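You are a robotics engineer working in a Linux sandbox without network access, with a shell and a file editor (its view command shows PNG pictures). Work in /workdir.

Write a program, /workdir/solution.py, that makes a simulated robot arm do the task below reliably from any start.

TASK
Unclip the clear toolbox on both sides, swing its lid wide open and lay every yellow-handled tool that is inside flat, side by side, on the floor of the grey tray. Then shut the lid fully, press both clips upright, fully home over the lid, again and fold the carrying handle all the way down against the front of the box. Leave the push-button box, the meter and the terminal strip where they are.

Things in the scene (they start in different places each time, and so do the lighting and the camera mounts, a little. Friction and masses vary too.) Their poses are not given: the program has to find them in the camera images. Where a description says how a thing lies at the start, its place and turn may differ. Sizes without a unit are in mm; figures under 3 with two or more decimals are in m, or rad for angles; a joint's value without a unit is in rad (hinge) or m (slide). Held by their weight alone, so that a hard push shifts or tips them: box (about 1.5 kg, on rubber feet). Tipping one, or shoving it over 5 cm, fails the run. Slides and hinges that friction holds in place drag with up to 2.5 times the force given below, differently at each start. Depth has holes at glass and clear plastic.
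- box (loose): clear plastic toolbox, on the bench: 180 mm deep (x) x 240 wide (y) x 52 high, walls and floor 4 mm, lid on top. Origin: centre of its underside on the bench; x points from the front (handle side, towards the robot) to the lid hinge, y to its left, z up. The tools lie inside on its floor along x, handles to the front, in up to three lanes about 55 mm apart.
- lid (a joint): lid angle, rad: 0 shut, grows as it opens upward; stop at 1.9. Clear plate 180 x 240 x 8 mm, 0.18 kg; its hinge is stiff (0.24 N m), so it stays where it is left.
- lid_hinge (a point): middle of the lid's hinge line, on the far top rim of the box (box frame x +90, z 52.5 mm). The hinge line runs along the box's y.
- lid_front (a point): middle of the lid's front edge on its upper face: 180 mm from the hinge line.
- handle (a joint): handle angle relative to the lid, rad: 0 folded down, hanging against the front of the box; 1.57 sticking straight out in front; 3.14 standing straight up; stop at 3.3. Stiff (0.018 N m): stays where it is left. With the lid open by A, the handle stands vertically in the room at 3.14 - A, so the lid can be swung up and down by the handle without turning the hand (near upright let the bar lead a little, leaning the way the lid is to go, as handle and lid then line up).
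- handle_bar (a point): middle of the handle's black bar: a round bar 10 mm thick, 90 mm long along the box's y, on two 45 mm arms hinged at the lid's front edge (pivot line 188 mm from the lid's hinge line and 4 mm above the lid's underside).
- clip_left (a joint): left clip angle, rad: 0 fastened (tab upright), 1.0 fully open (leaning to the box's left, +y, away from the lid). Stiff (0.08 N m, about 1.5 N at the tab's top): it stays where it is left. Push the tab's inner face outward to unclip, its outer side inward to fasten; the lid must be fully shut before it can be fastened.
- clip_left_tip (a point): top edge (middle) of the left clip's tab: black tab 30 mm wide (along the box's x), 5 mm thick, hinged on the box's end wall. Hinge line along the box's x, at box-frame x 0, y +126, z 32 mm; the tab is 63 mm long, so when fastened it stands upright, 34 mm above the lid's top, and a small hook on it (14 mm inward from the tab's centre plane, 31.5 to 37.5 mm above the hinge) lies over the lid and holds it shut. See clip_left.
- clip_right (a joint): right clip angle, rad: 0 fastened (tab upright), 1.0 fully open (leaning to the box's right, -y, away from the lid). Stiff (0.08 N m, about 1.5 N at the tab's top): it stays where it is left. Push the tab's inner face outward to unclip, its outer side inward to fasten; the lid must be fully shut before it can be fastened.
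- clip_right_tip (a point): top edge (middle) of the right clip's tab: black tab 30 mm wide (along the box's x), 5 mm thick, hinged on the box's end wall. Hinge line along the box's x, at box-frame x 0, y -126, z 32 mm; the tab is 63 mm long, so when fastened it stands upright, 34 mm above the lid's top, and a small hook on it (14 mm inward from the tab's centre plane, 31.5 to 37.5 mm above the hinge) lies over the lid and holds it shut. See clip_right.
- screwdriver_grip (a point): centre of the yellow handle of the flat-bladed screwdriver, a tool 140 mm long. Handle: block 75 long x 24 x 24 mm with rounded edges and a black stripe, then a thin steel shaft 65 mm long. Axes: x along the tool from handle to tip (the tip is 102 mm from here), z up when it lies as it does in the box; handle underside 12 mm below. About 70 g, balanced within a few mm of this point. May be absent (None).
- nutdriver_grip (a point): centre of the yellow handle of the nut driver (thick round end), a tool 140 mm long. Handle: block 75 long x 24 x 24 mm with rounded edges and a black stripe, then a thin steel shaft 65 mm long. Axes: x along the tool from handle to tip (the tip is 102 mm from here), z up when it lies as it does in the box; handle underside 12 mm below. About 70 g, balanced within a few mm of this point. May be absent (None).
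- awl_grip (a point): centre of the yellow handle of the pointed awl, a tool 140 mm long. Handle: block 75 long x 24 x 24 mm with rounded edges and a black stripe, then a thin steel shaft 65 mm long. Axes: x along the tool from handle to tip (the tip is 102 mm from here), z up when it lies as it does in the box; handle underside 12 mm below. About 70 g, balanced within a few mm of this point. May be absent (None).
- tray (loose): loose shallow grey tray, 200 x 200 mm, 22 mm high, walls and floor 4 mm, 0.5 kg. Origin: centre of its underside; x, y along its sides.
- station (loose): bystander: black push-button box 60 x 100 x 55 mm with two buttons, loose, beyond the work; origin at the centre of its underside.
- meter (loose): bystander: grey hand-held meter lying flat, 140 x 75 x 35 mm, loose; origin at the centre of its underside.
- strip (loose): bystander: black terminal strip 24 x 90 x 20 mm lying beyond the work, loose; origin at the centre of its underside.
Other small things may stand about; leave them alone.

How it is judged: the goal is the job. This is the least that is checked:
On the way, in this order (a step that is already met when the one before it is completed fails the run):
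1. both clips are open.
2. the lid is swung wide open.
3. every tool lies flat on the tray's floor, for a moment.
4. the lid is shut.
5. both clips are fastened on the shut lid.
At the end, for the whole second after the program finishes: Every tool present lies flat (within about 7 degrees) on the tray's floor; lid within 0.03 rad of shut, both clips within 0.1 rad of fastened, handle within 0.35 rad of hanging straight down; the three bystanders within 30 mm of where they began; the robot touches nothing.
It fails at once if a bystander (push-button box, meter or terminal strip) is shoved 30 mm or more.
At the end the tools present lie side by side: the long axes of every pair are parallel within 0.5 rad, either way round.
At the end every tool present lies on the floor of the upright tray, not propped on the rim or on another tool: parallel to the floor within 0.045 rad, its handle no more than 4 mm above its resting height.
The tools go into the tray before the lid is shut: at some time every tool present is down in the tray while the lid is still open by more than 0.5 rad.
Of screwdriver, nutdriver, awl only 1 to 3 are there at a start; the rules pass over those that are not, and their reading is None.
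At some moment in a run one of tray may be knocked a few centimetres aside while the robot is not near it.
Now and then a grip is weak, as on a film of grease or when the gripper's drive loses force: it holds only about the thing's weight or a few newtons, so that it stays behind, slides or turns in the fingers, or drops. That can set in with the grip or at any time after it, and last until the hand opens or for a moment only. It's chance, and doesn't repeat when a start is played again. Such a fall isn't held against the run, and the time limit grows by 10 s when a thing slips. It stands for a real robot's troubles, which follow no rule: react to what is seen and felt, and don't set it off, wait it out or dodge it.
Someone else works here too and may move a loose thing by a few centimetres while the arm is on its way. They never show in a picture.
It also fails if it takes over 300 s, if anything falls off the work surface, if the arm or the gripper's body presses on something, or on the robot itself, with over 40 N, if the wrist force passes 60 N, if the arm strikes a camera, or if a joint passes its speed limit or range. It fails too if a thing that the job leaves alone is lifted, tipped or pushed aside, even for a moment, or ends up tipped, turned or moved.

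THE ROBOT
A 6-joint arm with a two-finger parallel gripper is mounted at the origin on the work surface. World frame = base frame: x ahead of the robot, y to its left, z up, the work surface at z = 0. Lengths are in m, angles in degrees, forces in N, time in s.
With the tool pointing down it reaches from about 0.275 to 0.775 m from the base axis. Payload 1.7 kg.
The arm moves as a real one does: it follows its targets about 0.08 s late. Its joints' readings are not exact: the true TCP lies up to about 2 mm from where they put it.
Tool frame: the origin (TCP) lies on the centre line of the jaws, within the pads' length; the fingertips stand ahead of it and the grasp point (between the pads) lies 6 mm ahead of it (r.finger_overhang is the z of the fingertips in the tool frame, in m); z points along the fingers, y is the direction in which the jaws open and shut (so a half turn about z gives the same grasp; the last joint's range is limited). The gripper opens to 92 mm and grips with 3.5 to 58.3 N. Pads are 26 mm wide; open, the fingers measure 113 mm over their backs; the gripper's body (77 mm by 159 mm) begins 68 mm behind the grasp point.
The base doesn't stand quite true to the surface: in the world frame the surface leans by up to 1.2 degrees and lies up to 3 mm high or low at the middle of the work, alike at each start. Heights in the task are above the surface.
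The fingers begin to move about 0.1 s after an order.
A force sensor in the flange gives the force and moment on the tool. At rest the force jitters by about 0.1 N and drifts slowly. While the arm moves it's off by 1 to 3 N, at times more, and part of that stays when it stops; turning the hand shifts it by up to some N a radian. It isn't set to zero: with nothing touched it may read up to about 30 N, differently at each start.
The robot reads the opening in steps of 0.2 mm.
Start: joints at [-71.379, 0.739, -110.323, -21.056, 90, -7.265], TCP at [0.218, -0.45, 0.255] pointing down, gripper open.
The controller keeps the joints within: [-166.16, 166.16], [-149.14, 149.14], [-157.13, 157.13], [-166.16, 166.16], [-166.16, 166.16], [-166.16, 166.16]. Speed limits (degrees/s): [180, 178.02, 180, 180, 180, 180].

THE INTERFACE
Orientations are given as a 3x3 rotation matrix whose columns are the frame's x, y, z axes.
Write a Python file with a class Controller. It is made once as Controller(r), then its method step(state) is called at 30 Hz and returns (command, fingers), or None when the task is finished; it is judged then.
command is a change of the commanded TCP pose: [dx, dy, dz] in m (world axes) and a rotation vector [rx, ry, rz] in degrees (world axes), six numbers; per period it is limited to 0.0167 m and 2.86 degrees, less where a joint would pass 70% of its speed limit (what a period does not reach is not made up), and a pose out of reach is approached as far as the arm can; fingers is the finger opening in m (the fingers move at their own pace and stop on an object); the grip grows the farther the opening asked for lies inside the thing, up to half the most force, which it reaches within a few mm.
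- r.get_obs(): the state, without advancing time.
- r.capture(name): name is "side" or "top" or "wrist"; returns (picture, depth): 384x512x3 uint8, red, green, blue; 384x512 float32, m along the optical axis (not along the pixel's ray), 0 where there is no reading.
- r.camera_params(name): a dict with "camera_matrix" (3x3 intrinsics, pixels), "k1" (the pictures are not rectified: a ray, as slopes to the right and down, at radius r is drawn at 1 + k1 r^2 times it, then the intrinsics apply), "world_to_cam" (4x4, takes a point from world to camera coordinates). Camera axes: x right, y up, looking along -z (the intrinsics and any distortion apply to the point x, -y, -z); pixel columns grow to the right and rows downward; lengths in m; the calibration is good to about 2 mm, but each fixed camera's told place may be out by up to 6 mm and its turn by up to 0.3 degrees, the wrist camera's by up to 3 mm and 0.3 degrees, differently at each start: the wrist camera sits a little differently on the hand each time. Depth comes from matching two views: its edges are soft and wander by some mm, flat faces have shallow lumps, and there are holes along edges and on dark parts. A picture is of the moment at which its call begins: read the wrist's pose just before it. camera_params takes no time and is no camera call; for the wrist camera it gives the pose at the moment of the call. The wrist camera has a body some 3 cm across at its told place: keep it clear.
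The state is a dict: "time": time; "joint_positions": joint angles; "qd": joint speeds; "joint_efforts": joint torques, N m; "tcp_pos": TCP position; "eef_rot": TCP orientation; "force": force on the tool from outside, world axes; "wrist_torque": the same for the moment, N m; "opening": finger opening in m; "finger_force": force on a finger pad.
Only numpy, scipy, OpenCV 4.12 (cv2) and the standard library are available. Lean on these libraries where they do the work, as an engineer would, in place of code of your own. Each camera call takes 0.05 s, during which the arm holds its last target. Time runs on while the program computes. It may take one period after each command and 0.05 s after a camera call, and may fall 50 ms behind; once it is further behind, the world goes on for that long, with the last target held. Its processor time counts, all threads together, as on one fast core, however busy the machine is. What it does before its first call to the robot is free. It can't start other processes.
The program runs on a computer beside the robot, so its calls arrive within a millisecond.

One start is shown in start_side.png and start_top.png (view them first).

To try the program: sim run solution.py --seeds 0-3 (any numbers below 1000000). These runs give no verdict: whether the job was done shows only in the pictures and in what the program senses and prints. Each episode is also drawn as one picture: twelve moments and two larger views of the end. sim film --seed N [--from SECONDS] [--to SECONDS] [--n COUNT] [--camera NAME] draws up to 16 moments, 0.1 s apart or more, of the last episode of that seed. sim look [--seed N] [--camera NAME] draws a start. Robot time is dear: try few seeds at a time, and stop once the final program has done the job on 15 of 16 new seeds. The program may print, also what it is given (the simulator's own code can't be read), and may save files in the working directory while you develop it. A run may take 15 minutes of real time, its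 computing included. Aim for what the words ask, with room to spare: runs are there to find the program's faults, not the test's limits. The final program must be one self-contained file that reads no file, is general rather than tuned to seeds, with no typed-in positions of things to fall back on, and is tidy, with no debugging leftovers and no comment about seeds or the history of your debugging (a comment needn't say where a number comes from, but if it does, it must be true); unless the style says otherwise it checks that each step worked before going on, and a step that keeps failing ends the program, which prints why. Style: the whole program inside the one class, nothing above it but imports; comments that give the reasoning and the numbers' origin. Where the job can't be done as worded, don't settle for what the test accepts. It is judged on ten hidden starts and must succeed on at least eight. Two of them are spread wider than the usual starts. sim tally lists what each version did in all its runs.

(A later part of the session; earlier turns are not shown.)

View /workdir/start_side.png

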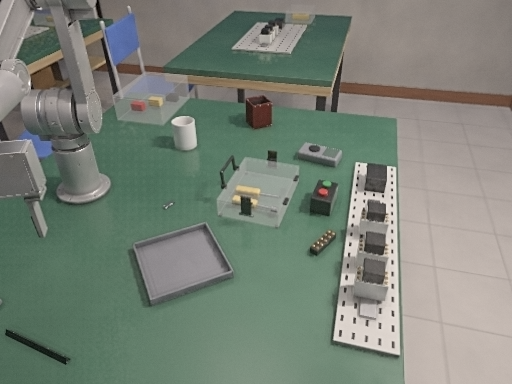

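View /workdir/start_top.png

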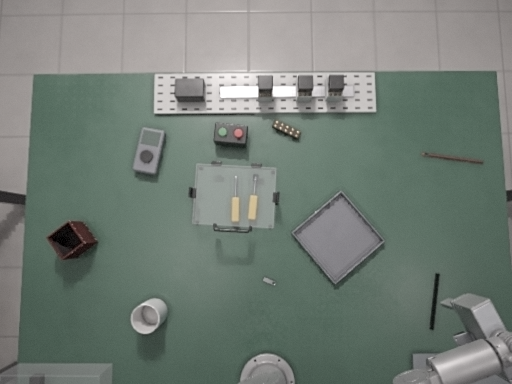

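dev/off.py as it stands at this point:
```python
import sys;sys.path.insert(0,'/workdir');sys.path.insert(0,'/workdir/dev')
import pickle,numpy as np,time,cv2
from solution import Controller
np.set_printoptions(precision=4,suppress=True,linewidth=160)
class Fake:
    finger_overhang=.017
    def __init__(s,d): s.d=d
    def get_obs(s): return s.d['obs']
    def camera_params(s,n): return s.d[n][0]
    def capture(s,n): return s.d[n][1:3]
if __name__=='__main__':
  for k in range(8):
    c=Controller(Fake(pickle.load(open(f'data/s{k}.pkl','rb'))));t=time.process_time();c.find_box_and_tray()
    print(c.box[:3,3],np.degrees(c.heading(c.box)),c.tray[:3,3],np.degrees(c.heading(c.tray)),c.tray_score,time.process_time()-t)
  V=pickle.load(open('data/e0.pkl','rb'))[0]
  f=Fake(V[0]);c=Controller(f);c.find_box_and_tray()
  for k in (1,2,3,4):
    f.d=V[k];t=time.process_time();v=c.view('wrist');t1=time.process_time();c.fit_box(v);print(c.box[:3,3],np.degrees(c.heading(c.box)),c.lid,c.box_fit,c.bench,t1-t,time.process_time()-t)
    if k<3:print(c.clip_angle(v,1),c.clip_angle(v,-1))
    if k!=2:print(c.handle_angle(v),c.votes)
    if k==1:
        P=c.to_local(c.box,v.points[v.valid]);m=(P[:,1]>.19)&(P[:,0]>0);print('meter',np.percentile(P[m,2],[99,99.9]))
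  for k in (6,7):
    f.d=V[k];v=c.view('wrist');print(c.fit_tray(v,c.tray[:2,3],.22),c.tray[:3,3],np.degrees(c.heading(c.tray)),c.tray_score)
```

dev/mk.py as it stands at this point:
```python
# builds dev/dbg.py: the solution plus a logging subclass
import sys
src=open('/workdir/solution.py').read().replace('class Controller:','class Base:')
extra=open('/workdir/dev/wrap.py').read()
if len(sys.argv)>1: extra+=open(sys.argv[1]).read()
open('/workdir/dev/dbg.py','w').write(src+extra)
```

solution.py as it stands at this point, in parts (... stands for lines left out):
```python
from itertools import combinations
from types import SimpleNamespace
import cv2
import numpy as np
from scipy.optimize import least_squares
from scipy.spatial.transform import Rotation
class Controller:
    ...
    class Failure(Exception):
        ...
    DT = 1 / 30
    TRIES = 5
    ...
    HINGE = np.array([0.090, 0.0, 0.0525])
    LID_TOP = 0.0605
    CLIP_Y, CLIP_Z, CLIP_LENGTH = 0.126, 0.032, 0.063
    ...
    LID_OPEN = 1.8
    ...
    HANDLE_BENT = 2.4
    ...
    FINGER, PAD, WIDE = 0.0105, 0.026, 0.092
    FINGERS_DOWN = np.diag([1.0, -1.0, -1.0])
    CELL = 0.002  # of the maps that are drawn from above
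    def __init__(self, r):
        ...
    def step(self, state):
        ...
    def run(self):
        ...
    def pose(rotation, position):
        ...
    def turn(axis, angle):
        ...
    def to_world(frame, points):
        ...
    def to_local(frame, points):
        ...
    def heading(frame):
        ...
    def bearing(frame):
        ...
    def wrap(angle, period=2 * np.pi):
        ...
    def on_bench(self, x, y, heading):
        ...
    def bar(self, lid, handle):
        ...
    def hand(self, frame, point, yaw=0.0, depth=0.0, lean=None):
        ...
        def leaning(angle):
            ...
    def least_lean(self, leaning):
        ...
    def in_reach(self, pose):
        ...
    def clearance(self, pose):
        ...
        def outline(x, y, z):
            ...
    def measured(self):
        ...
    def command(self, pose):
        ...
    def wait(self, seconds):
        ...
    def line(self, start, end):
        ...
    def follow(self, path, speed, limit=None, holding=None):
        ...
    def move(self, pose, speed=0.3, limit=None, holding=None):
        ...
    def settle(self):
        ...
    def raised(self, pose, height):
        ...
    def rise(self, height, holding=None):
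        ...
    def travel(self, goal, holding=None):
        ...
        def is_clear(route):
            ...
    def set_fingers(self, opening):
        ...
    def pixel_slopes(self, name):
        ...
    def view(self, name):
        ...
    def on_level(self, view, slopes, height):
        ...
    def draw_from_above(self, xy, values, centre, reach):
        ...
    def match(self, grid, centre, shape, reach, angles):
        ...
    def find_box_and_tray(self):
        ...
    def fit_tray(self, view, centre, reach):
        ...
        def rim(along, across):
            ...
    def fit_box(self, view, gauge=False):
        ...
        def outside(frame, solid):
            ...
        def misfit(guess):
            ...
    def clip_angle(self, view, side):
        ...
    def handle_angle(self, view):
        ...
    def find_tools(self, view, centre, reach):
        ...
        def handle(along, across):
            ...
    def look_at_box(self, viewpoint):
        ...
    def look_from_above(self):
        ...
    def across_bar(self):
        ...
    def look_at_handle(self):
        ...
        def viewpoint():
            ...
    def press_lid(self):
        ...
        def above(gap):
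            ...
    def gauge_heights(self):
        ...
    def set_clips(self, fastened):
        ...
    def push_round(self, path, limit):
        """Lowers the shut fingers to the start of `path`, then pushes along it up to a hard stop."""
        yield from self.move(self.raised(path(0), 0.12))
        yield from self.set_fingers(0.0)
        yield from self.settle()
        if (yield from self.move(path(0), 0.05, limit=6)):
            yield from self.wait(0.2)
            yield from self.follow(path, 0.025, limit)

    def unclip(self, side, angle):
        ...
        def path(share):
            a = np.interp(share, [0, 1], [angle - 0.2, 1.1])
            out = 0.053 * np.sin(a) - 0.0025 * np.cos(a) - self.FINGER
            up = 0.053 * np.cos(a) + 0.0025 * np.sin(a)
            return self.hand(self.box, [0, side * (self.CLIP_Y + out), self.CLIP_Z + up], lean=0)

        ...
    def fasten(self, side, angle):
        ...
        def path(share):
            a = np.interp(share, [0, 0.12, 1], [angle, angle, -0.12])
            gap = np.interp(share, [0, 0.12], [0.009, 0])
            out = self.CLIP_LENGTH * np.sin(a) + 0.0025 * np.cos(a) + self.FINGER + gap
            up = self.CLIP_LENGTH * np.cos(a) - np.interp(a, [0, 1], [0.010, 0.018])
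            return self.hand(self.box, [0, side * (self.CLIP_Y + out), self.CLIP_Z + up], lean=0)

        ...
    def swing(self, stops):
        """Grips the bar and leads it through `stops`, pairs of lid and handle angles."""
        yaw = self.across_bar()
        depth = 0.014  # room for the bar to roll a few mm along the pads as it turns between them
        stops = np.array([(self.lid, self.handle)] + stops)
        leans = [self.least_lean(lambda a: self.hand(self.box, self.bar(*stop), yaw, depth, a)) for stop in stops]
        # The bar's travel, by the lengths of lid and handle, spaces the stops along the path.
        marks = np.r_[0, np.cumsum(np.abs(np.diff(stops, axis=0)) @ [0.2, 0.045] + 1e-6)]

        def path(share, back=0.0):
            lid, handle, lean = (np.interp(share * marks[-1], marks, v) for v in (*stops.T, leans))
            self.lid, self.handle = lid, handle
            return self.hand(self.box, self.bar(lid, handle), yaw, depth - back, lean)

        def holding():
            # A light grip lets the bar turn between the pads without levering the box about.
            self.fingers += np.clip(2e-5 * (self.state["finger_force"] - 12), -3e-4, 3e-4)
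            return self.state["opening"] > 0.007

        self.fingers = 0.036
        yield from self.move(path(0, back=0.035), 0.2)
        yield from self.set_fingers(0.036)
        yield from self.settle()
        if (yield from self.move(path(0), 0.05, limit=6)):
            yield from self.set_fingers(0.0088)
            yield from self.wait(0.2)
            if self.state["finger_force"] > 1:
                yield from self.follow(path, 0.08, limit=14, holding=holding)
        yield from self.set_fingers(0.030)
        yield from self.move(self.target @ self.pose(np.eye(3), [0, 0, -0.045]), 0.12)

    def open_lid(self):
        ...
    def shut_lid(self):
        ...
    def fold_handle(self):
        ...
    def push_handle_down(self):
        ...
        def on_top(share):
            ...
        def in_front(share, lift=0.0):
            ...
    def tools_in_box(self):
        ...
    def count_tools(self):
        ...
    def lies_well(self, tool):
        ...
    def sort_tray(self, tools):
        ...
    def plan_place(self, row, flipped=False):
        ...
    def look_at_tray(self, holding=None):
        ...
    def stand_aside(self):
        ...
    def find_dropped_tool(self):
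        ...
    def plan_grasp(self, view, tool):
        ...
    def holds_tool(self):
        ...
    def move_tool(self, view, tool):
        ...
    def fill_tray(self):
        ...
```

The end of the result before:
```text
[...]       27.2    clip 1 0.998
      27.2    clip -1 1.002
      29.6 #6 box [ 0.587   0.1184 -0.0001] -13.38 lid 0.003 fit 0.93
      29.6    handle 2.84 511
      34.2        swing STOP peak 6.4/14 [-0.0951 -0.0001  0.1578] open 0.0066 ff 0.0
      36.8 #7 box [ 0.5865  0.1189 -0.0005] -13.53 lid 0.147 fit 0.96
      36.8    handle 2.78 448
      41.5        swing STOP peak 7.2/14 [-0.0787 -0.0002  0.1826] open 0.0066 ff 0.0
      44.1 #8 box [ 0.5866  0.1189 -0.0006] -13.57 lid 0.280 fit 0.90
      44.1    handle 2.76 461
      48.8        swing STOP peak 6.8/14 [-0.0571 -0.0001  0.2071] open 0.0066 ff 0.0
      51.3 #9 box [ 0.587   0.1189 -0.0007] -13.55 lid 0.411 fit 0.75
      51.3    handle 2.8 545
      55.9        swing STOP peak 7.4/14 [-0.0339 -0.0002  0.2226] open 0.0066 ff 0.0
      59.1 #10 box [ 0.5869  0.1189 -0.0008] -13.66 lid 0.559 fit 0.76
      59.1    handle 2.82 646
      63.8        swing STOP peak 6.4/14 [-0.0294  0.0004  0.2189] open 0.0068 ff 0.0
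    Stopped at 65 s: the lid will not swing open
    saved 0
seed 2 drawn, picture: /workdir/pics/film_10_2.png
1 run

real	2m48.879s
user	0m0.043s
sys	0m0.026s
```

```bash
cd /workdir; cat > dev/tr.py <<'E'
from off import *
S,L=pickle.load(open(f'data/r{sys.argv[1]}.pkl','rb'));a,b=float(sys.argv[2]),float(sys.argv[3]);n=int(sys.argv[4]) if len(sys.argv)>4 else 1
L=[l for l in L if a<=l[0]['time']<=b];z=L[0][0]['force']
for st,T,f,lid,h,B in L[::n]:
    tip=st['tcp_pos']+.017*st['eef_rot'][:,2]
    print(f"{st['time']:.2f}",np.round(1e3*Controller.to_local(B,tip),1),np.round(1e3*(T[:3,3]-tip)@B[:3,:3],1),np.round((st['force']-z)@B[:3,:3],1),f"cmd {f*1e3:.1f} op {st['opening']*1e3:.1f} ff {st['finger_force']:.1f} lid {lid:.2f} h {h:.2f}")
E
python3 dev/tr.py 0 31.8 34.3 2; python3 dev/tr.py 0 12.5 16 2; python3 dev/tr.py 0 7.2 7.9
```

```bash
cd /workdir; sim film --seed 2 --from 32.4 --to 34.3 --n 8 --camera wrist
```

```text
31.82 [-111.     0.1   93.9] [-0.2 -0.1 -6. ] [0. 0. 0.] cmd 36.0 op 36.0 ff 0.0 lid 0.00 h 2.84
31.89 [-111.1    0.1   90.5] [-0.1 -0.1 -4.3] [-0.2  0.2 -0.1] cmd 36.0 op 36.0 ff 0.0 lid 0.00 h 2.84
31.96 [-111.4   -0.    87.4] [ 0.2  0.  -1.3] [-0.4  0.3 -0.8] cmd 36.0 op 36.0 ff 0.0 lid 0.00 h 2.84
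32.02 [-111.8   -0.2   85.6] [0.5 0.2 0.5] [-0.7  0.3 -0.3] cmd 36.0 op 36.0 ff 0.0 lid 0.00 h 2.84
32.09 [-111.7   -0.2   85.6] [0.5 0.2 0.5] [-0.6 -0.3 -0.2] cmd 8.8 op 36.0 ff 0.0 lid 0.00 h 2.84
32.16 [-111.6   -0.1   85.6] [0.4 0.1 0.5] [-0.2  0.2  0. ] cmd 8.8 op 36.0 ff 0.0 lid 0.00 h 2.84
32.23 [-111.6   -0.1   85.6] [0.4 0.1 0.5] [-0.4 -0.2  0. ] cmd 8.8 op 33.0 ff 0.0 lid 0.00 h 2.84
32.29 [-111.6   -0.1   85.6] [0.4 0.1 0.5] [-0.4 -0.2 -0.3] cmd 8.8 op 19.4 ff 0.0 lid 0.00 h 2.84
32.36 [-111.6   -0.1   85.6] [0.4 0.1 0.5] [-0.4 -0.2 -0.2] cmd 8.8 op 11.5 ff 0.0 lid 0.00 h 2.84
32.42 [-111.6   -0.1   85.6] [0.4 0.1 0.5] [-1.3 -0.1  0.5] cmd 8.8 op 9.6 ff 14.9 lid 0.00 h 2.84
32.49 [-111.6   -0.1   85.6] [0.4 0.1 0.5] [-1.6  0.   0.4] cmd 8.8 op 9.5 ff 23.9 lid 0.00 h 2.84
32.56 [-111.6   -0.1   85.6] [0.4 0.1 0.5] [-1.1  0.   0.3] cmd 8.8 op 9.3 ff 24.6 lid 0.00 h 2.84
32.62 [-111.6   -0.1   85.6] [0.4 0.1 0.5] [-1.5 -0.4  0.5] cmd 8.8 op 9.3 ff 24.7 lid 0.00 h 2.84
32.69 [-111.6   -0.1   85.6] [0.4 0.1 0.5] [-1.2 -0.   0.3] cmd 8.8 op 9.3 ff 24.7 lid 0.00 h 2.84
32.76 [-111.6   -0.1   85.7] [0.4 0.1 0.5] [-1.3 -0.1 -0.1] cmd 8.8 op 9.3 ff 24.7 lid 0.00 h 2.84
32.83 [-111.6   -0.1   85.7] [0.4 0.1 0.5] [-0.7 -0.1 -3.3] cmd 9.1 op 9.3 ff 24.7 lid 0.00 h 2.84
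32.89 [-111.6   -0.1   85.8] [0.4 0.1 1.9] [-0.9 -0.2 -3.5] cmd 9.6 op 9.3 ff 24.7 lid 0.01 h 2.83
32.96 [-111.4   -0.1   86.4] [0.4 0.1 4.7] [ 0.1 -0.8 -4.2] cmd 10.0 op 9.5 ff 20.0 lid 0.03 h 2.81
33.02 [-112.    -0.3   87.9] [1.2 0.3 7.3] [ 2.   3.1 -4.6] cmd 10.0 op 9.6 ff 9.3 lid 0.05 h 2.79
33.09 [-112.2   -0.4   91.3] [1.8 0.4 7.9] [-0.7  0.1 -3. ] cmd 9.6 op 10.0 ff 1.4 lid 0.07 h 2.77
33.16 [-111.5   -0.1   96.4] [1.5 0.1 6.8] [-1.2 -0.6 -1.2] cmd 9.1 op 10.0 ff 0.4 lid 0.09 h 2.75
33.23 [-110.6    0.2  101.5] [ 1.1 -0.2  5.7] [ 1.4 -1.1 -4.9] cmd 8.8 op 9.8 ff 4.5 lid 0.12 h 2.73
33.29 [-110.2    0.2  105.5] [ 1.3 -0.2  5.7] [ 0.9 -1.6 -4.6] cmd 8.8 op 9.6 ff 14.3 lid 0.14 h 2.71
33.36 [-109.8    0.2  109.2] [ 1.6 -0.2  6. ] [ 0.7 -1.7 -4.9] cmd 9.2 op 9.5 ff 23.7 lid 0.16 h 2.68
33.42 [-109.2    0.2  113. ] [ 1.8 -0.2  6.2] [ 0.2 -0.7 -4.8] cmd 9.7 op 9.3 ff 25.5 lid 0.18 h 2.66
33.49 [-108.5    0.1  116.9] [ 1.9 -0.1  6.2] [-0.6 -0.4 -4.2] cmd 10.0 op 9.5 ff 17.8 lid 0.20 h 2.64
33.56 [-107.4    0.1  121. ] [ 1.8 -0.1  6.1] [ 0.7 -0.1 -4.4] cmd 9.9 op 9.8 ff 6.7 lid 0.22 h 2.62
33.62 [-106.2    0.1  125.4] [ 1.5 -0.1  5.6] [-1.1 -0.4 -1.4] cmd 9.5 op 10.0 ff 0.5 lid 0.24 h 2.60
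33.69 [-104.7    0.3  130. ] [ 1.1 -0.3  4.9] [-0.8 -0.1 -0.5] cmd 9.0 op 10.0 ff 0.0 lid 0.27 h 2.58
33.76 [-103.4    0.3  134.1] [ 1.1 -0.3  4.6] [-0.5 -0.5 -0.5] cmd 8.5 op 9.6 ff 0.0 lid 0.29 h 2.56
33.83 [-102.4    0.2  137.8] [ 1.3 -0.2  4.8] [-0.6  0.3 -0.6] cmd 8.1 op 9.3 ff 0.0 lid 0.31 h 2.53
33.89 [-101.4    0.   141.3] [ 1.7 -0.   5.1] [-1.  -0.4 -0.5] cmd 7.6 op 8.8 ff 0.0 lid 0.33 h 2.51
33.96 [-100.2   -0.1  144.9] [2.  0.1 5.3] [-0.1 -0.7 -1. ] cmd 7.1 op 8.3 ff 0.0 lid 0.35 h 2.49
34.02 [-98.9  -0.1 148.6] [2.1 0.1 5.3] [-0.1 -0.1 -0.9] cmd 6.6 op 7.8 ff 0.0 lid 0.37 h 2.47
34.09 [-97.5  -0.1 152.3] [2.3 0.1 5.3] [-0.2  0.4 -0.3] cmd 6.1 op 7.3 ff 0.0 lid 0.40 h 2.45
34.16 [-95.9  -0.1 156. ] [0. 0. 0.] [-0.7 -0.  -1. ] cmd 5.7 op 6.8 ff 0.0 lid 0.41 h 2.44
34.23 [-94.2   0.1 159.4] [-1.7 -0.2 -3.4] [0.4 0.4 1. ] cmd 30.0 op 6.3 ff 0.0 lid 0.41 h 2.44
34.29 [-94.3   0.1 159.3] [-1.6 -0.3 -3.3] [-0.   0.  -0.3] cmd 30.0 op 6.0 ff 0.0 lid 0.41 h 2.44
12.51 [ -0.1 103.2  85. ] [ 0.1  0.1 -1.3] [0. 0. 0.] cmd 0.0 op 0.5 ff 0.0 lid 0.00 h 3.14
12.57 [ -0.4 103.1  83.2] [0.4 0.2 0.4] [-0.2  0.4 -0.3] cmd 0.0 op 0.5 ff 0.0 lid 0.00 h 3.14
12.64 [ -0.4 103.1  83.2] [0.4 0.2 0.5] [-0.7 -0.2  0.4] cmd 0.0 op 0.5 ff 0.0 lid 0.00 h 3.14
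12.71 [ -0.3 103.2  83.2] [0.3 0.2 0.4] [-0.3  0.   0.2] cmd 0.0 op 0.5 ff 0.0 lid 0.00 h 3.14
12.78 [ -0.3 103.2  83.2] [0.3 0.2 0.4] [-0.5  0.3  0. ] cmd 0.0 op 0.5 ff 0.0 lid 0.00 h 3.14
12.84 [ -0.3 103.2  83.2] [0.3 0.2 0.4] [-0.1  0.3  0.1] cmd 0.0 op 0.5 ff 0.0 lid 0.00 h 3.14
12.91 [ -0.3 103.2  83.2] [0.3 0.7 0.6] [-0.3  0.3  0.1] cmd 0.0 op 0.5 ff 0.0 lid 0.00 h 3.14
12.97 [ -0.3 103.2  83.2] [0.3 2.2 0.9] [-0.9  0.1  0.3] cmd 0.0 op 0.5 ff 0.0 lid 0.00 h 3.14
13.04 [ -0.2 103.2  83.3] [0.2 3.8 1. ] [-0.6  0.2 -0.3] cmd 0.0 op 0.5 ff 0.0 lid 0.00 h 3.14
13.11 [  0.6 104.2  84.7] [-0.6  4.5 -0.1] [ 0.  -0.2  0.2] cmd 0.0 op 0.5 ff 0.0 lid 0.00 h 3.14
13.18 [  1.2 106.   86. ] [-1.2  4.2 -1.2] [-0.5 -0.2  0. ] cmd 0.0 op 0.5 ff 0.0 lid 0.00 h 3.14
13.24 [  1.2 108.2  86.5] [-1.2  3.8 -1.6] [-0.7  0.  -0.5] cmd 0.0 op 0.5 ff 0.0 lid 0.00 h 3.14
13.31 [  1.  110.1  86.3] [-1.   3.5 -1.3] [-0.5  0.3 -0.3] cmd 0.0 op 0.5 ff 0.0 lid 0.00 h 3.14
13.38 [  0.6 112.   85.9] [-0.6  3.3 -0.9] [-0.  -0.1 -0.5] cmd 0.0 op 0.5 ff 0.0 lid 0.00 h 3.14
13.44 [  0.4 113.7  85.7] [-0.4  3.2 -0.7] [-0.4 -0.2 -0.3] cmd 0.0 op 0.5 ff 0.0 lid 0.00 h 3.14
13.51 [  0.3 115.4  85.6] [-0.3  3.1 -0.7] [-0.7 -1.7  1.2] cmd 0.0 op 0.5 ff 0.9 lid 0.00 h 3.14
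13.57 [  0.4 117.   85.6] [-0.4  3.2 -0.8] [-1.  -2.2  0.5] cmd 0.0 op 0.5 ff 1.0 lid 0.00 h 3.14
13.64 [  0.4 118.7  85.6] [-0.4  3.2 -0.9] [-0.5 -1.8  1.1] cmd 0.0 op 0.5 ff 1.1 lid 0.00 h 3.14
13.71 [  0.4 120.4  85.5] [-0.4  3.1 -1. ] [-1.2 -2.2  1.1] cmd 0.0 op 0.5 ff 1.1 lid 0.00 h 3.14
13.78 [  0.4 122.1  85.3] [-0.4  3.  -1.2] [-0.4 -1.6  1.4] cmd 0.0 op 0.5 ff 1.1 lid 0.00 h 3.14
13.84 [  0.4 123.9  85.1] [-0.4  2.9 -1.3] [-0.3 -2.1  1.3] cmd 0.0 op 0.5 ff 1.1 lid 0.00 h 3.14
13.91 [  0.4 125.5  84.8] [-0.4  2.9 -1.4] [-0.6 -1.9  1.5] cmd 0.0 op 0.5 ff 1.1 lid 0.00 h 3.14
13.97 [  0.4 127.2  84.5] [-0.4  2.8 -1.4] [-0.5 -1.7  1.4] cmd 0.0 op 0.5 ff 1.1 lid 0.00 h 3.14
14.04 [  0.4 128.8  84.1] [-0.4  2.8 -1.5] [-0.5 -1.5  1.5] cmd 0.0 op 0.5 ff 1.1 lid 0.00 h 3.14
14.11 [  0.4 130.4  83.6] [-0.4  2.8 -1.6] [ 0.2 -1.4  1.8] cmd 0.0 op 0.5 ff 1.1 lid 0.00 h 3.14
14.18 [  0.3 132.   83.1] [-0.3  2.7 -1.6] [-0.  -1.5  2. ] cmd 0.0 op 0.5 ff 1.1 lid 0.00 h 3.14
14.24 [  0.3 133.6  82.5] [-0.3  2.7 -1.7] [-0.4 -1.4  1.7] cmd 0.0 op 0.5 ff 1.1 lid 0.00 h 3.14
14.31 [  0.3 135.2  81.9] [-0.3  2.6 -1.7] [ 0.1 -1.   1.8] cmd 0.0 op 0.5 ff 1.1 lid 0.00 h 3.14
14.38 [  0.3 136.7  81.2] [-0.3  2.6 -1.8] [ 0.  -1.7  2.1] cmd 0.0 op 0.5 ff 1.1 lid 0.00 h 3.14
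14.44 [  0.2 138.3  80.5] [-0.2  2.5 -1.9] [-0.1 -1.4  2.3] cmd 0.0 op 0.5 ff 1.1 lid 0.00 h 3.14
14.51 [  0.2 139.8  79.8] [-0.2  2.5 -1.9] [-0.2 -1.4  1.8] cmd 0.0 op 0.5 ff 1.1 lid 0.00 h 3.14
14.57 [  0.2 141.2  79. ] [-0.2  2.4 -2. ] [-0.4 -1.   2.4] cmd 0.0 op 0.5 ff 1.1 lid 0.00 h 3.14
14.64 [  0.2 142.7  78.1] [-0.2  2.4 -2. ] [-0.3 -0.5  2.3] cmd 0.0 op 0.5 ff 1.1 lid 0.00 h 3.14
14.71 [  0.1 144.1  77.2] [-0.1  2.3 -2.1] [ 0.1 -0.7  2. ] cmd 0.0 op 0.5 ff 1.1 lid 0.00 h 3.14
14.78 [  0.1 145.4  76.2] [-0.1  2.3 -2.1] [-0.4 -0.9  2.5] cmd 0.0 op 0.5 ff 1.1 lid 0.00 h 3.14
14.84 [ -0.  146.7  75.2] [ 0.   2.3 -2.1] [-0.1 -1.2  2. ] cmd 0.0 op 0.5 ff 1.1 lid 0.00 h 3.14
14.91 [ -0.1 148.   74. ] [ 0.1  2.4 -2. ] [-0.2 -0.8  2.4] cmd 0.0 op 0.5 ff 1.1 lid 0.00 h 3.14
14.97 [ -0.2 149.2  72.9] [ 0.2  2.4 -1.9] [-0.  -1.1  2.5] cmd 0.0 op 0.5 ff 1.1 lid 0.00 h 3.14
15.04 [ -0.4 150.3  71.6] [ 0.4  2.4 -1.9] [-0.2 -0.8  2.6] cmd 0.0 op 0.5 ff 1.1 lid 0.00 h 3.14
15.11 [ -0.3 151.6  70.6] [ 0.3  2.3 -2. ] [-1.1 -0.6  2.1] cmd 0.0 op 0.5 ff 1.1 lid 0.00 h 3.14
15.18 [ -0.3 152.9  69.4] [ 0.3  2.2 -2. ] [-1.1 -0.5  2. ] cmd 0.0 op 0.5 ff 1.1 lid 0.00 h 3.14
15.24 [ -0.3 154.1  68.2] [ 0.3  2.  -2.1] [-0.8 -0.6  2.3] cmd 0.0 op 0.5 ff 1.0 lid 0.00 h 3.14
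15.31 [ -0.2 155.3  67. ] [ 0.2  1.9 -2.2] [-0.7 -0.4  2.3] cmd 0.0 op 0.5 ff 1.0 lid 0.00 h 3.14
15.38 [ -0.1 156.5  66. ] [ 0.1  1.7 -2.5] [-2.  -0.1  4.2] cmd 0.0 op 0.5 ff 2.0 lid 0.00 h 3.14
15.44 [ -0.1 157.8  65. ] [ 0.1  1.3 -2.9] [-2.5  0.3  5.2] cmd 0.0 op 0.5 ff 2.3 lid 0.00 h 3.14
15.51 [ -0.1 159.1  64. ] [ 0.1  1.  -3.3] [-3.8  1.3  5.9] cmd 0.0 op 0.5 ff 2.7 lid 0.00 h 3.14
15.57 [  0.3 160.1  63.3] [-0.3 -0.4  0.3] [-6.9 -5.5 14.4] cmd 0.0 op 0.5 ff 7.2 lid 0.00 h 3.14
15.64 [  0.6 160.3  63.5] [-0.6 -1.   0.5] [-3.6 -2.3 10.1] cmd 0.0 op 0.5 ff 5.0 lid 0.00 h 3.14
15.71 [  0.6 160.3  63.5] [-0.6 -2.6  2.1] [-3.3 -2.4  9.6] cmd 0.0 op 0.5 ff 4.9 lid 0.00 h 3.14
15.78 [  0.5 160.2  63.8] [-0.5 -4.1  3.3] [-0.9 -1.   3.4] cmd 0.0 op 0.5 ff 1.9 lid 0.00 h 3.14
15.84 [ -0.4 159.7  64.4] [ 0.4 -4.   3.2] [-0.4  0.3  0. ] cmd 0.0 op 0.5 ff 0.0 lid 0.00 h 3.14
15.91 [ -1.6 158.8  65.1] [ 1.6 -3.1  2.4] [-0.5  1.  -0.1] cmd 0.0 op 0.5 ff 0.0 lid 0.00 h 3.14
15.97 [ -1.7 158.1  66.1] [ 1.7 -2.4  1.4] [-0.4  0.4 -0.3] cmd 0.0 op 0.5 ff 0.0 lid 0.00 h 3.14
7.22 [-49.6  -0.1  68.4] [-0.4  0.1 -2.3] [0. 0. 0.] cmd 0.0 op 0.5 ff 0.0 lid 0.00 h 3.14
7.26 [-49.7  -0.1  67.9] [-0.3  0.1 -2.2] [ 0.1 -0.2  0.1] cmd 0.0 op 0.5 ff 0.0 lid 0.00 h 3.14
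7.29 [-49.7  -0.1  67.4] [-0.3  0.1 -2.1] [-0.  -0.3  0.3] cmd 0.0 op 0.5 ff 0.0 lid 0.00 h 3.14
7.33 [-49.8  -0.1  66.9] [-0.2  0.1 -2. ] [0.1 0.  0.2] cmd 0.0 op 0.5 ff 0.0 lid 0.00 h 3.14
7.36 [-49.8  -0.1  66.5] [-0.2  0.1 -2. ] [0.1 0.3 0.2] cmd 0.0 op 0.5 ff 0.0 lid 0.00 h 3.14
7.39 [-49.8  -0.1  66.1] [-0.2  0.1 -2. ] [0.  0.2 0.2] cmd 0.0 op 0.5 ff 0.0 lid 0.00 h 3.14
7.42 [-49.8  -0.1  65.7] [-0.2  0.1 -2. ] [ 0.2 -0.   0.1] cmd 0.0 op 0.5 ff 0.0 lid 0.00 h 3.14
7.46 [-49.8  -0.1  65.2] [-0.2  0.1 -1.9] [0.3 0.4 0.2] cmd 0.0 op 0.5 ff 0.0 lid 0.00 h 3.14
7.49 [-49.8  -0.1  64.8] [-0.2  0.1 -1.9] [0.2 0.2 0.3] cmd 0.0 op 0.5 ff 0.0 lid 0.00 h 3.14
7.53 [-49.8  -0.1  64.4] [-0.2  0.1 -1.9] [0.6 0.2 0.6] cmd 0.0 op 0.5 ff 0.0 lid 0.00 h 3.14
7.56 [-49.8  -0.1  64. ] [-0.2  0.1 -1.9] [ 0.2 -0.2  0.3] cmd 0.0 op 0.5 ff 0.0 lid 0.00 h 3.14
7.59 [-49.8  -0.1  63.6] [-0.2  0.1 -1.9] [0.3 0.  0.5] cmd 0.0 op 0.5 ff 0.0 lid 0.00 h 3.14
7.62 [-49.9  -0.1  63.2] [-0.1  0.1 -1.9] [0.1 0.  0. ] cmd 0.0 op 0.5 ff 0.0 lid 0.00 h 3.14
7.66 [-49.7  -0.1  62.9] [-0.3  0.1 -2. ] [-4.1 -1.8  8.7] cmd 0.0 op 0.5 ff 4.3 lid 0.00 h 3.14
7.69 [-49.5   0.   62.9] [0. 0. 0.] [-4.8 -2.   9.1] cmd 0.0 op 0.5 ff 4.5 lid 0.00 h 3.14
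7.72 [-49.3   0.1  62.9] [-0.2 -0.1  0. ] [-5.  -2.3 10. ] cmd 0.0 op 0.5 ff 5.1 lid 0.00 h 3.14
7.76 [-49.2   0.1  62.9] [-0.3 -0.1  0.1] [-3.5 -1.5  6.9] cmd 0.0 op 0.5 ff 3.5 lid 0.00 h 3.14
7.79 [-49.2   0.1  62.9] [-0.3 -0.1  0.5] [-3.6 -0.9  7.2] cmd 0.0 op 0.5 ff 3.6 lid 0.00 h 3.14
7.83 [-49.2   0.1  62.9] [-0.3 -0.1  1.5] [-3.7 -0.7  6.9] cmd 0.0 op 0.5 ff 3.6 lid 0.00 h 3.14
7.86 [-49.2   0.1  62.9] [-0.3 -0.1  3.5] [-3.7 -1.   7.3] cmd 0.0 op 0.5 ff 3.6 lid 0.00 h 3.14
7.89 [-49.2   0.1  63. ] [-0.3 -0.2  6.3] [-2.8 -0.8  5.1] cmd 0.0 op 0.5 ff 2.8 lid 0.00 h 3.14
```

```text
picture: /workdir/pics/part_0_2.png
```

```bash
cd /workdir; cat > dev/ed.py <<'E'
class Ed:
    def __init__(s,p='/workdir/solution.py'): s.p=p; s.s=open(p).read()
    def __call__(s,a,b):
        assert s.s.count(a)==1,(s.s.count(a),a)
        s.s=s.s.replace(a,b); open(s.p,'w').write(s.s)
    def span(s,a,b,new):
        i=s.s.index(a); s(s.s[i:s.s.index(b,i)],new)
E
cd dev; python3 - <<'E'
from ed import Ed
e=Ed()
e.span('        def holding():\n            # A light','        self.fingers = 0.036','''        def holding():
            return self.state["finger_force"] > 1

''')
e('''            yield from self.set_fingers(0.0088)
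            yield from self.wait(0.2)
            if self.state["finger_force"] > 1:
                yield from self.follow(path, 0.08, limit=14, holding=holding)
''','''            # 0.8 mm inside the bar grips with about 16 N: light enough for the bar to turn
            # between the pads without levering the box about.
            yield from self.set_fingers(0.0092)
            yield from self.wait(0.2)
            if holding():
                yield from self.follow(path, 0.08, limit=14, holding=holding)
''')
e('a = np.interp(share, [0, 1], [angle - 0.2, 1.1])','a = np.interp(share, [0, 0.55, 1], [angle - 0.2, max(angle, 0.8), 1.12])  # slowly to the stop')
e('a = np.interp(share, [0, 0.12, 1], [angle, angle, -0.12])','a = np.interp(share, [0, 0.12, 0.62, 1], [angle, angle, min(angle, 0.12), -0.14])  # slowly to the stop')
e('yield from self.follow(path, 0.025, limit)','yield from self.follow(path, 0.022, limit)')
E
cd ..; python3 dev/mk.py; time sim run dev/dbg.py --seeds 2
```

```text
seed 2: ran (181.18 s, 14.62 s of it while the program computed)
  peaks (forces smoothed over 0.04 s; joint_speed as a share of its limit): {'wrist_N': 25.64, 'joint_speed': 0.44}; upsets: ['tray was moved 19 mm at 46.6 s', 'tray knocked at 50.4 s']
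  printed:
       0.0 #0 tray True [ 0.482  -0.258   0.0048] 77.0 0.6290
       3.8 #1 box [0.5832 0.1221 0.0001] -13.52 lid 0.000 fit 0.88
       3.8 scale 1.0079478174585932
       3.8 #1 box [0.5837 0.1219 0.0001] -13.56 lid 0.000 fit 0.88
       3.8 #2 box [ 0.5837  0.1219 -0.0026] -13.56 lid 0.000 fit 0.88
       7.7        press_lid STOP peak 13.5/9 [-0.0492  0.0001  0.0629] open 0.0005 ff 5.8
       8.6    gap 0.0024
       9.9 #3 box [ 0.5835  0.1219 -0.0002] -13.52 lid 0.000 fit 0.89
       9.9    clip 1 0.016
       9.9    clip -1 0.023
      15.6        push_round STOP peak 11.1/7 [0.0003 0.1597 0.0636] open 0.0005 ff 4.7
      18.6 #4 box [ 0.5835  0.122  -0.0002] -13.55 lid 0.000 fit 0.93
      18.6    clip 1 0.999
      18.6    clip -1 0.021
      24.4        push_round STOP peak 11.0/7 [ 0.0006 -0.1599  0.062 ] open 0.0005 ff 5.0
      27.4 #5 box [ 0.5838  0.1219 -0.0002] -13.54 lid 0.004 fit 0.98
      27.4    clip 1 0.998
      27.4    clip -1 1.0
      29.8 #6 box [ 0.587   0.1183 -0.0001] -13.40 lid 0.003 fit 0.93
      29.8    handle 2.84 497
      38.1        swing end peak 7.8/14 [0.1777 0.0007 0.2449] open 0.0096 ff 15.1
      41.0 #7 box [ 0.5868  0.1196 -0.0012] -13.60 lid 1.808 fit 0.89
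      41.0    handle 2.44 728
      45.0 #8 box [ 0.5836  0.1218 -0.0002] -13.53 lid 1.808 fit 0.91
      45.0    tool [0.5433 0.0747] -10.7 top 0.0286 slope 0.000 [ 0.9521  0.     16.    ] False
      45.0    tool [0.569  0.1814] -14.3 top 0.0283 slope 0.002 [ 0.9497  0.     16.    ] False
      45.0    tool [0.556 0.129] -14.0 top 0.0286 slope 0.001 [ 0.9477  0.     16.    ] False
      47.6 #9 tray True [ 0.486  -0.266   0.0026] 77.0 0.6540
      50.4 #10 box [ 0.5837  0.1218 -0.0002] -13.54 lid 1.808 fit 0.91
      50.4    tool [0.5692 0.1813] -15.0 top 0.0283 slope 0.004 [ 0.9497  0.     16.    ] False
      50.4    tool [0.5564 0.1288] -14.4 top 0.0286 slope 0.000 [ 0.9494  0.     16.    ] False
      50.4    tool [0.5428 0.0747] -10.4 top 0.0286 slope 0.007 [ 0.9479  0.     16.    ] False
      58.0 #11 tray True [ 0.542  -0.306   0.0022] 76.0 0.4757
      59.3 #12 tray True [ 0.546  -0.306   0.0021] 76.0 0.6447
      64.1        move_tool STOP peak 5.9/3 [ 0.0317 -0.4729  0.0074] open 0.0239 ff 29.2
      66.7 #13 tray True [ 0.544  -0.306   0.0022] 77.0 0.6256
      66.7    tool [ 0.5053 -0.3456] -13.9 top 0.0282 slope -0.003 [ 0.9106  4.     16.    ] True
      70.8 #14 box [ 0.5835  0.1218 -0.0002] -13.40 lid 1.808 fit 0.91
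      70.8    tool [0.5693 0.1813] -14.9 top 0.0283 slope 0.002 [ 0.9488  0.     16.    ] False
      70.8    tool [0.5565 0.1289] -14.4 top 0.0286 slope -0.001 [ 0.9466  0.     16.    ] False
      79.4 #15 tray True [ 0.544  -0.306   0.0022] 76.0 0.6542
      79.4    tool [ 0.5061 -0.3461] -12.8 top 0.0281 slope -0.004 [ 0.914  2.    16.   ] True
      83.5        move_tool STOP peak 6.9/3 [ 0.029  -0.4253  0.0147] open 0.0239 ff 29.2
      85.9 #16 tray True [ 0.544  -0.306   0.0022] 77.0 0.6280
      85.9    tool [ 0.5134 -0.2994] -14.2 top 0.0282 slope 0.001 [ 0.9164  5.     16.    ] True
      85.9    tool [ 0.5055 -0.3456] -14.5 top 0.0282 slope -0.004 [ 0.9077  4.     16.    ] True
      90.0 #17 box [ 0.5837  0.1217 -0.0002] -13.53 lid 1.808 fit 0.91
      90.0    tool [0.5692 0.1815] -14.6 top 0.0283 slope 0.007 [ 0.9488  0.     16.    ] False
      98.7 #18 tray True [ 0.544  -0.306   0.0022] 76.0 0.6508
      98.7    tool [ 0.5065 -0.346 ] -13.1 top 0.0281 slope -0.008 [ 0.9166  3.     16.    ] True
     101.7        move_tool STOP peak 34.4/6 [ 0.0316 -0.4263  0.0305] open 0.0239 ff 29.2
     104.0 #19 tray True [ 0.544  -0.306   0.0022] 77.0 0.6246
     104.0    tool [ 0.5057 -0.3456] -14.0 top 0.0282 slope -0.007 [ 0.9079  4.     16.    ] True
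     104.0    tool [ 0.5156 -0.3006] -14.2 top 0.0521 slope -0.002 [ 0.9075  0.     16.    ] False
     110.0 #20 tray True [ 0.544  -0.306   0.0022] 76.0 0.6519
     110.0    tool [ 0.5062 -0.3461] -13.3 top 0.0281 slope -0.005 [ 0.9104  2.     16.    ] True
     113.2        move_tool STOP peak 31.6/6 [ 0.0308 -0.4259  0.0314] open 0.0239 ff 29.2
     115.5 #21 tray True [ 0.544  -0.306   0.0022] 77.0 0.6258
     115.5    tool [ 0.5143 -0.2999] -14.2 top 0.0522 slope -0.000 [ 0.9129  0.     16.    ] False
     115.5    tool [ 0.5053 -0.3455] -14.2 top 0.0281 slope -0.005 [ 0.91  4.   16.  ] True
     122.7 #22 tray True [ 0.544  -0.306   0.0022] 76.0 0.6276
     122.7    tool [ 0.5138 -0.2999] -14.5 top 0.0522 slope -0.001 [ 0.9131  0.     16.    ] False
     122.7    tool [ 0.5055 -0.3457] -14.3 top 0.0282 slope -0.006 [ 0.9084  4.     16.    ] True
     128.7 #23 tray True [ 0.544  -0.306   0.0022] 76.0 0.6479
     128.7    tool [ 0.506  -0.3458] -13.1 top 0.0282 slope -0.006 [ 0.9109  2.     16.    ] True
     132.0        move_tool STOP peak 26.6/6 [ 0.0311 -0.4259  0.0315] open 0.0239 ff 29.2
     134.3 #24 tray True [ 0.544  -0.306   0.0022] 77.0 0.6299
     134.3    tool [ 0.5147 -0.3001] -14.3 top 0.0521 slope -0.001 [ 0.9149  0.     16.    ] False
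     134.3    tool [ 0.5057 -0.3456] -14.2 top 0.0282 slope -0.003 [ 0.9108  4.     16.    ] True
     140.4 #25 tray True [ 0.544  -0.306   0.0022] 76.0 0.6546
     140.4    tool [ 0.5064 -0.346 ] -13.2 top 0.0281 slope -0.007 [ 0.9071  1.     16.    ] True
     143.6        move_tool STOP peak 32.5/6 [ 0.0309 -0.426   0.0314] open 0.0239 ff 29.2
     145.9 #26 tray True [ 0.544  -0.306   0.0022] 77.0 0.6227
     145.9    tool [ 0.5143 -0.3   ] -14.6 top 0.0522 slope -0.002 [ 0.9144  0.     16.    ] False
     145.9    tool [ 0.5055 -0.3456] -13.8 top 0.0282 slope -0.003 [ 0.9075  4.     16.    ] True
     151.9 #27 tray True [ 0.544  -0.306   0.0022] 76.0 0.6546
     151.9    tool [ 0.5064 -0.3461] -13.3 top 0.0281 slope -0.006 [ 0.9122  3.     16.    ] True
     155.2        move_tool STOP peak 24.7/6 [ 0.0309 -0.4264  0.0315] open 0.0239 ff 29.2
     157.5 #28 tray True [ 0.544  -0.306   0.0022] 76.0 0.6305
     157.5    tool [ 0.5142 -0.3003] -14.1 top 0.0522 slope 0.001 [ 0.9197  0.     16.    ] False
     157.5    tool [ 0.5051 -0.3456] -14.1 top 0.0281 slope -0.003 [ 0.9106  4.     16.    ] True
     163.6 #29 tray True [ 0.544  -0.306   0.0022] 76.0 0.6496
     163.6    tool [ 0.5061 -0.346 ] -13.0 top 0.0281 slope -0.008 [ 0.9089  2.     16.    ] True
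     166.8        move_tool STOP peak 31.1/6 [ 0.031  -0.4258  0.0314] open 0.0239 ff 29.2
     169.1 #30 tray True [ 0.544  -0.306   0.0022] 77.0 0.6332
     169.1    tool [ 0.5142 -0.2999] -14.2 top 0.0521 slope -0.002 [ 0.9078  0.     16.    ] False
     169.1    tool [ 0.5053 -0.3455] -14.0 top 0.0281 slope -0.005 [ 0.9071  4.     16.    ] True
     175.1 #31 tray True [ 0.544  -0.306   0.0022] 76.0 0.6426
     175.1    tool [ 0.5061 -0.346 ] -13.0 top 0.0282 slope -0.010 [ 0.9109  2.     16.    ] True
     178.4        move_tool STOP peak 31.5/6 [ 0.0308 -0.4262  0.0314] open 0.0239 ff 29.2
    Stopped at 180 s: the tools will not stay flat and side by side in the tray
    saved 1
seed 2 drawn, picture: /workdir/pics/film_11_2.png
1 run

real	6m31.496s
user	0m0.056s
sys	0m0.016s
```

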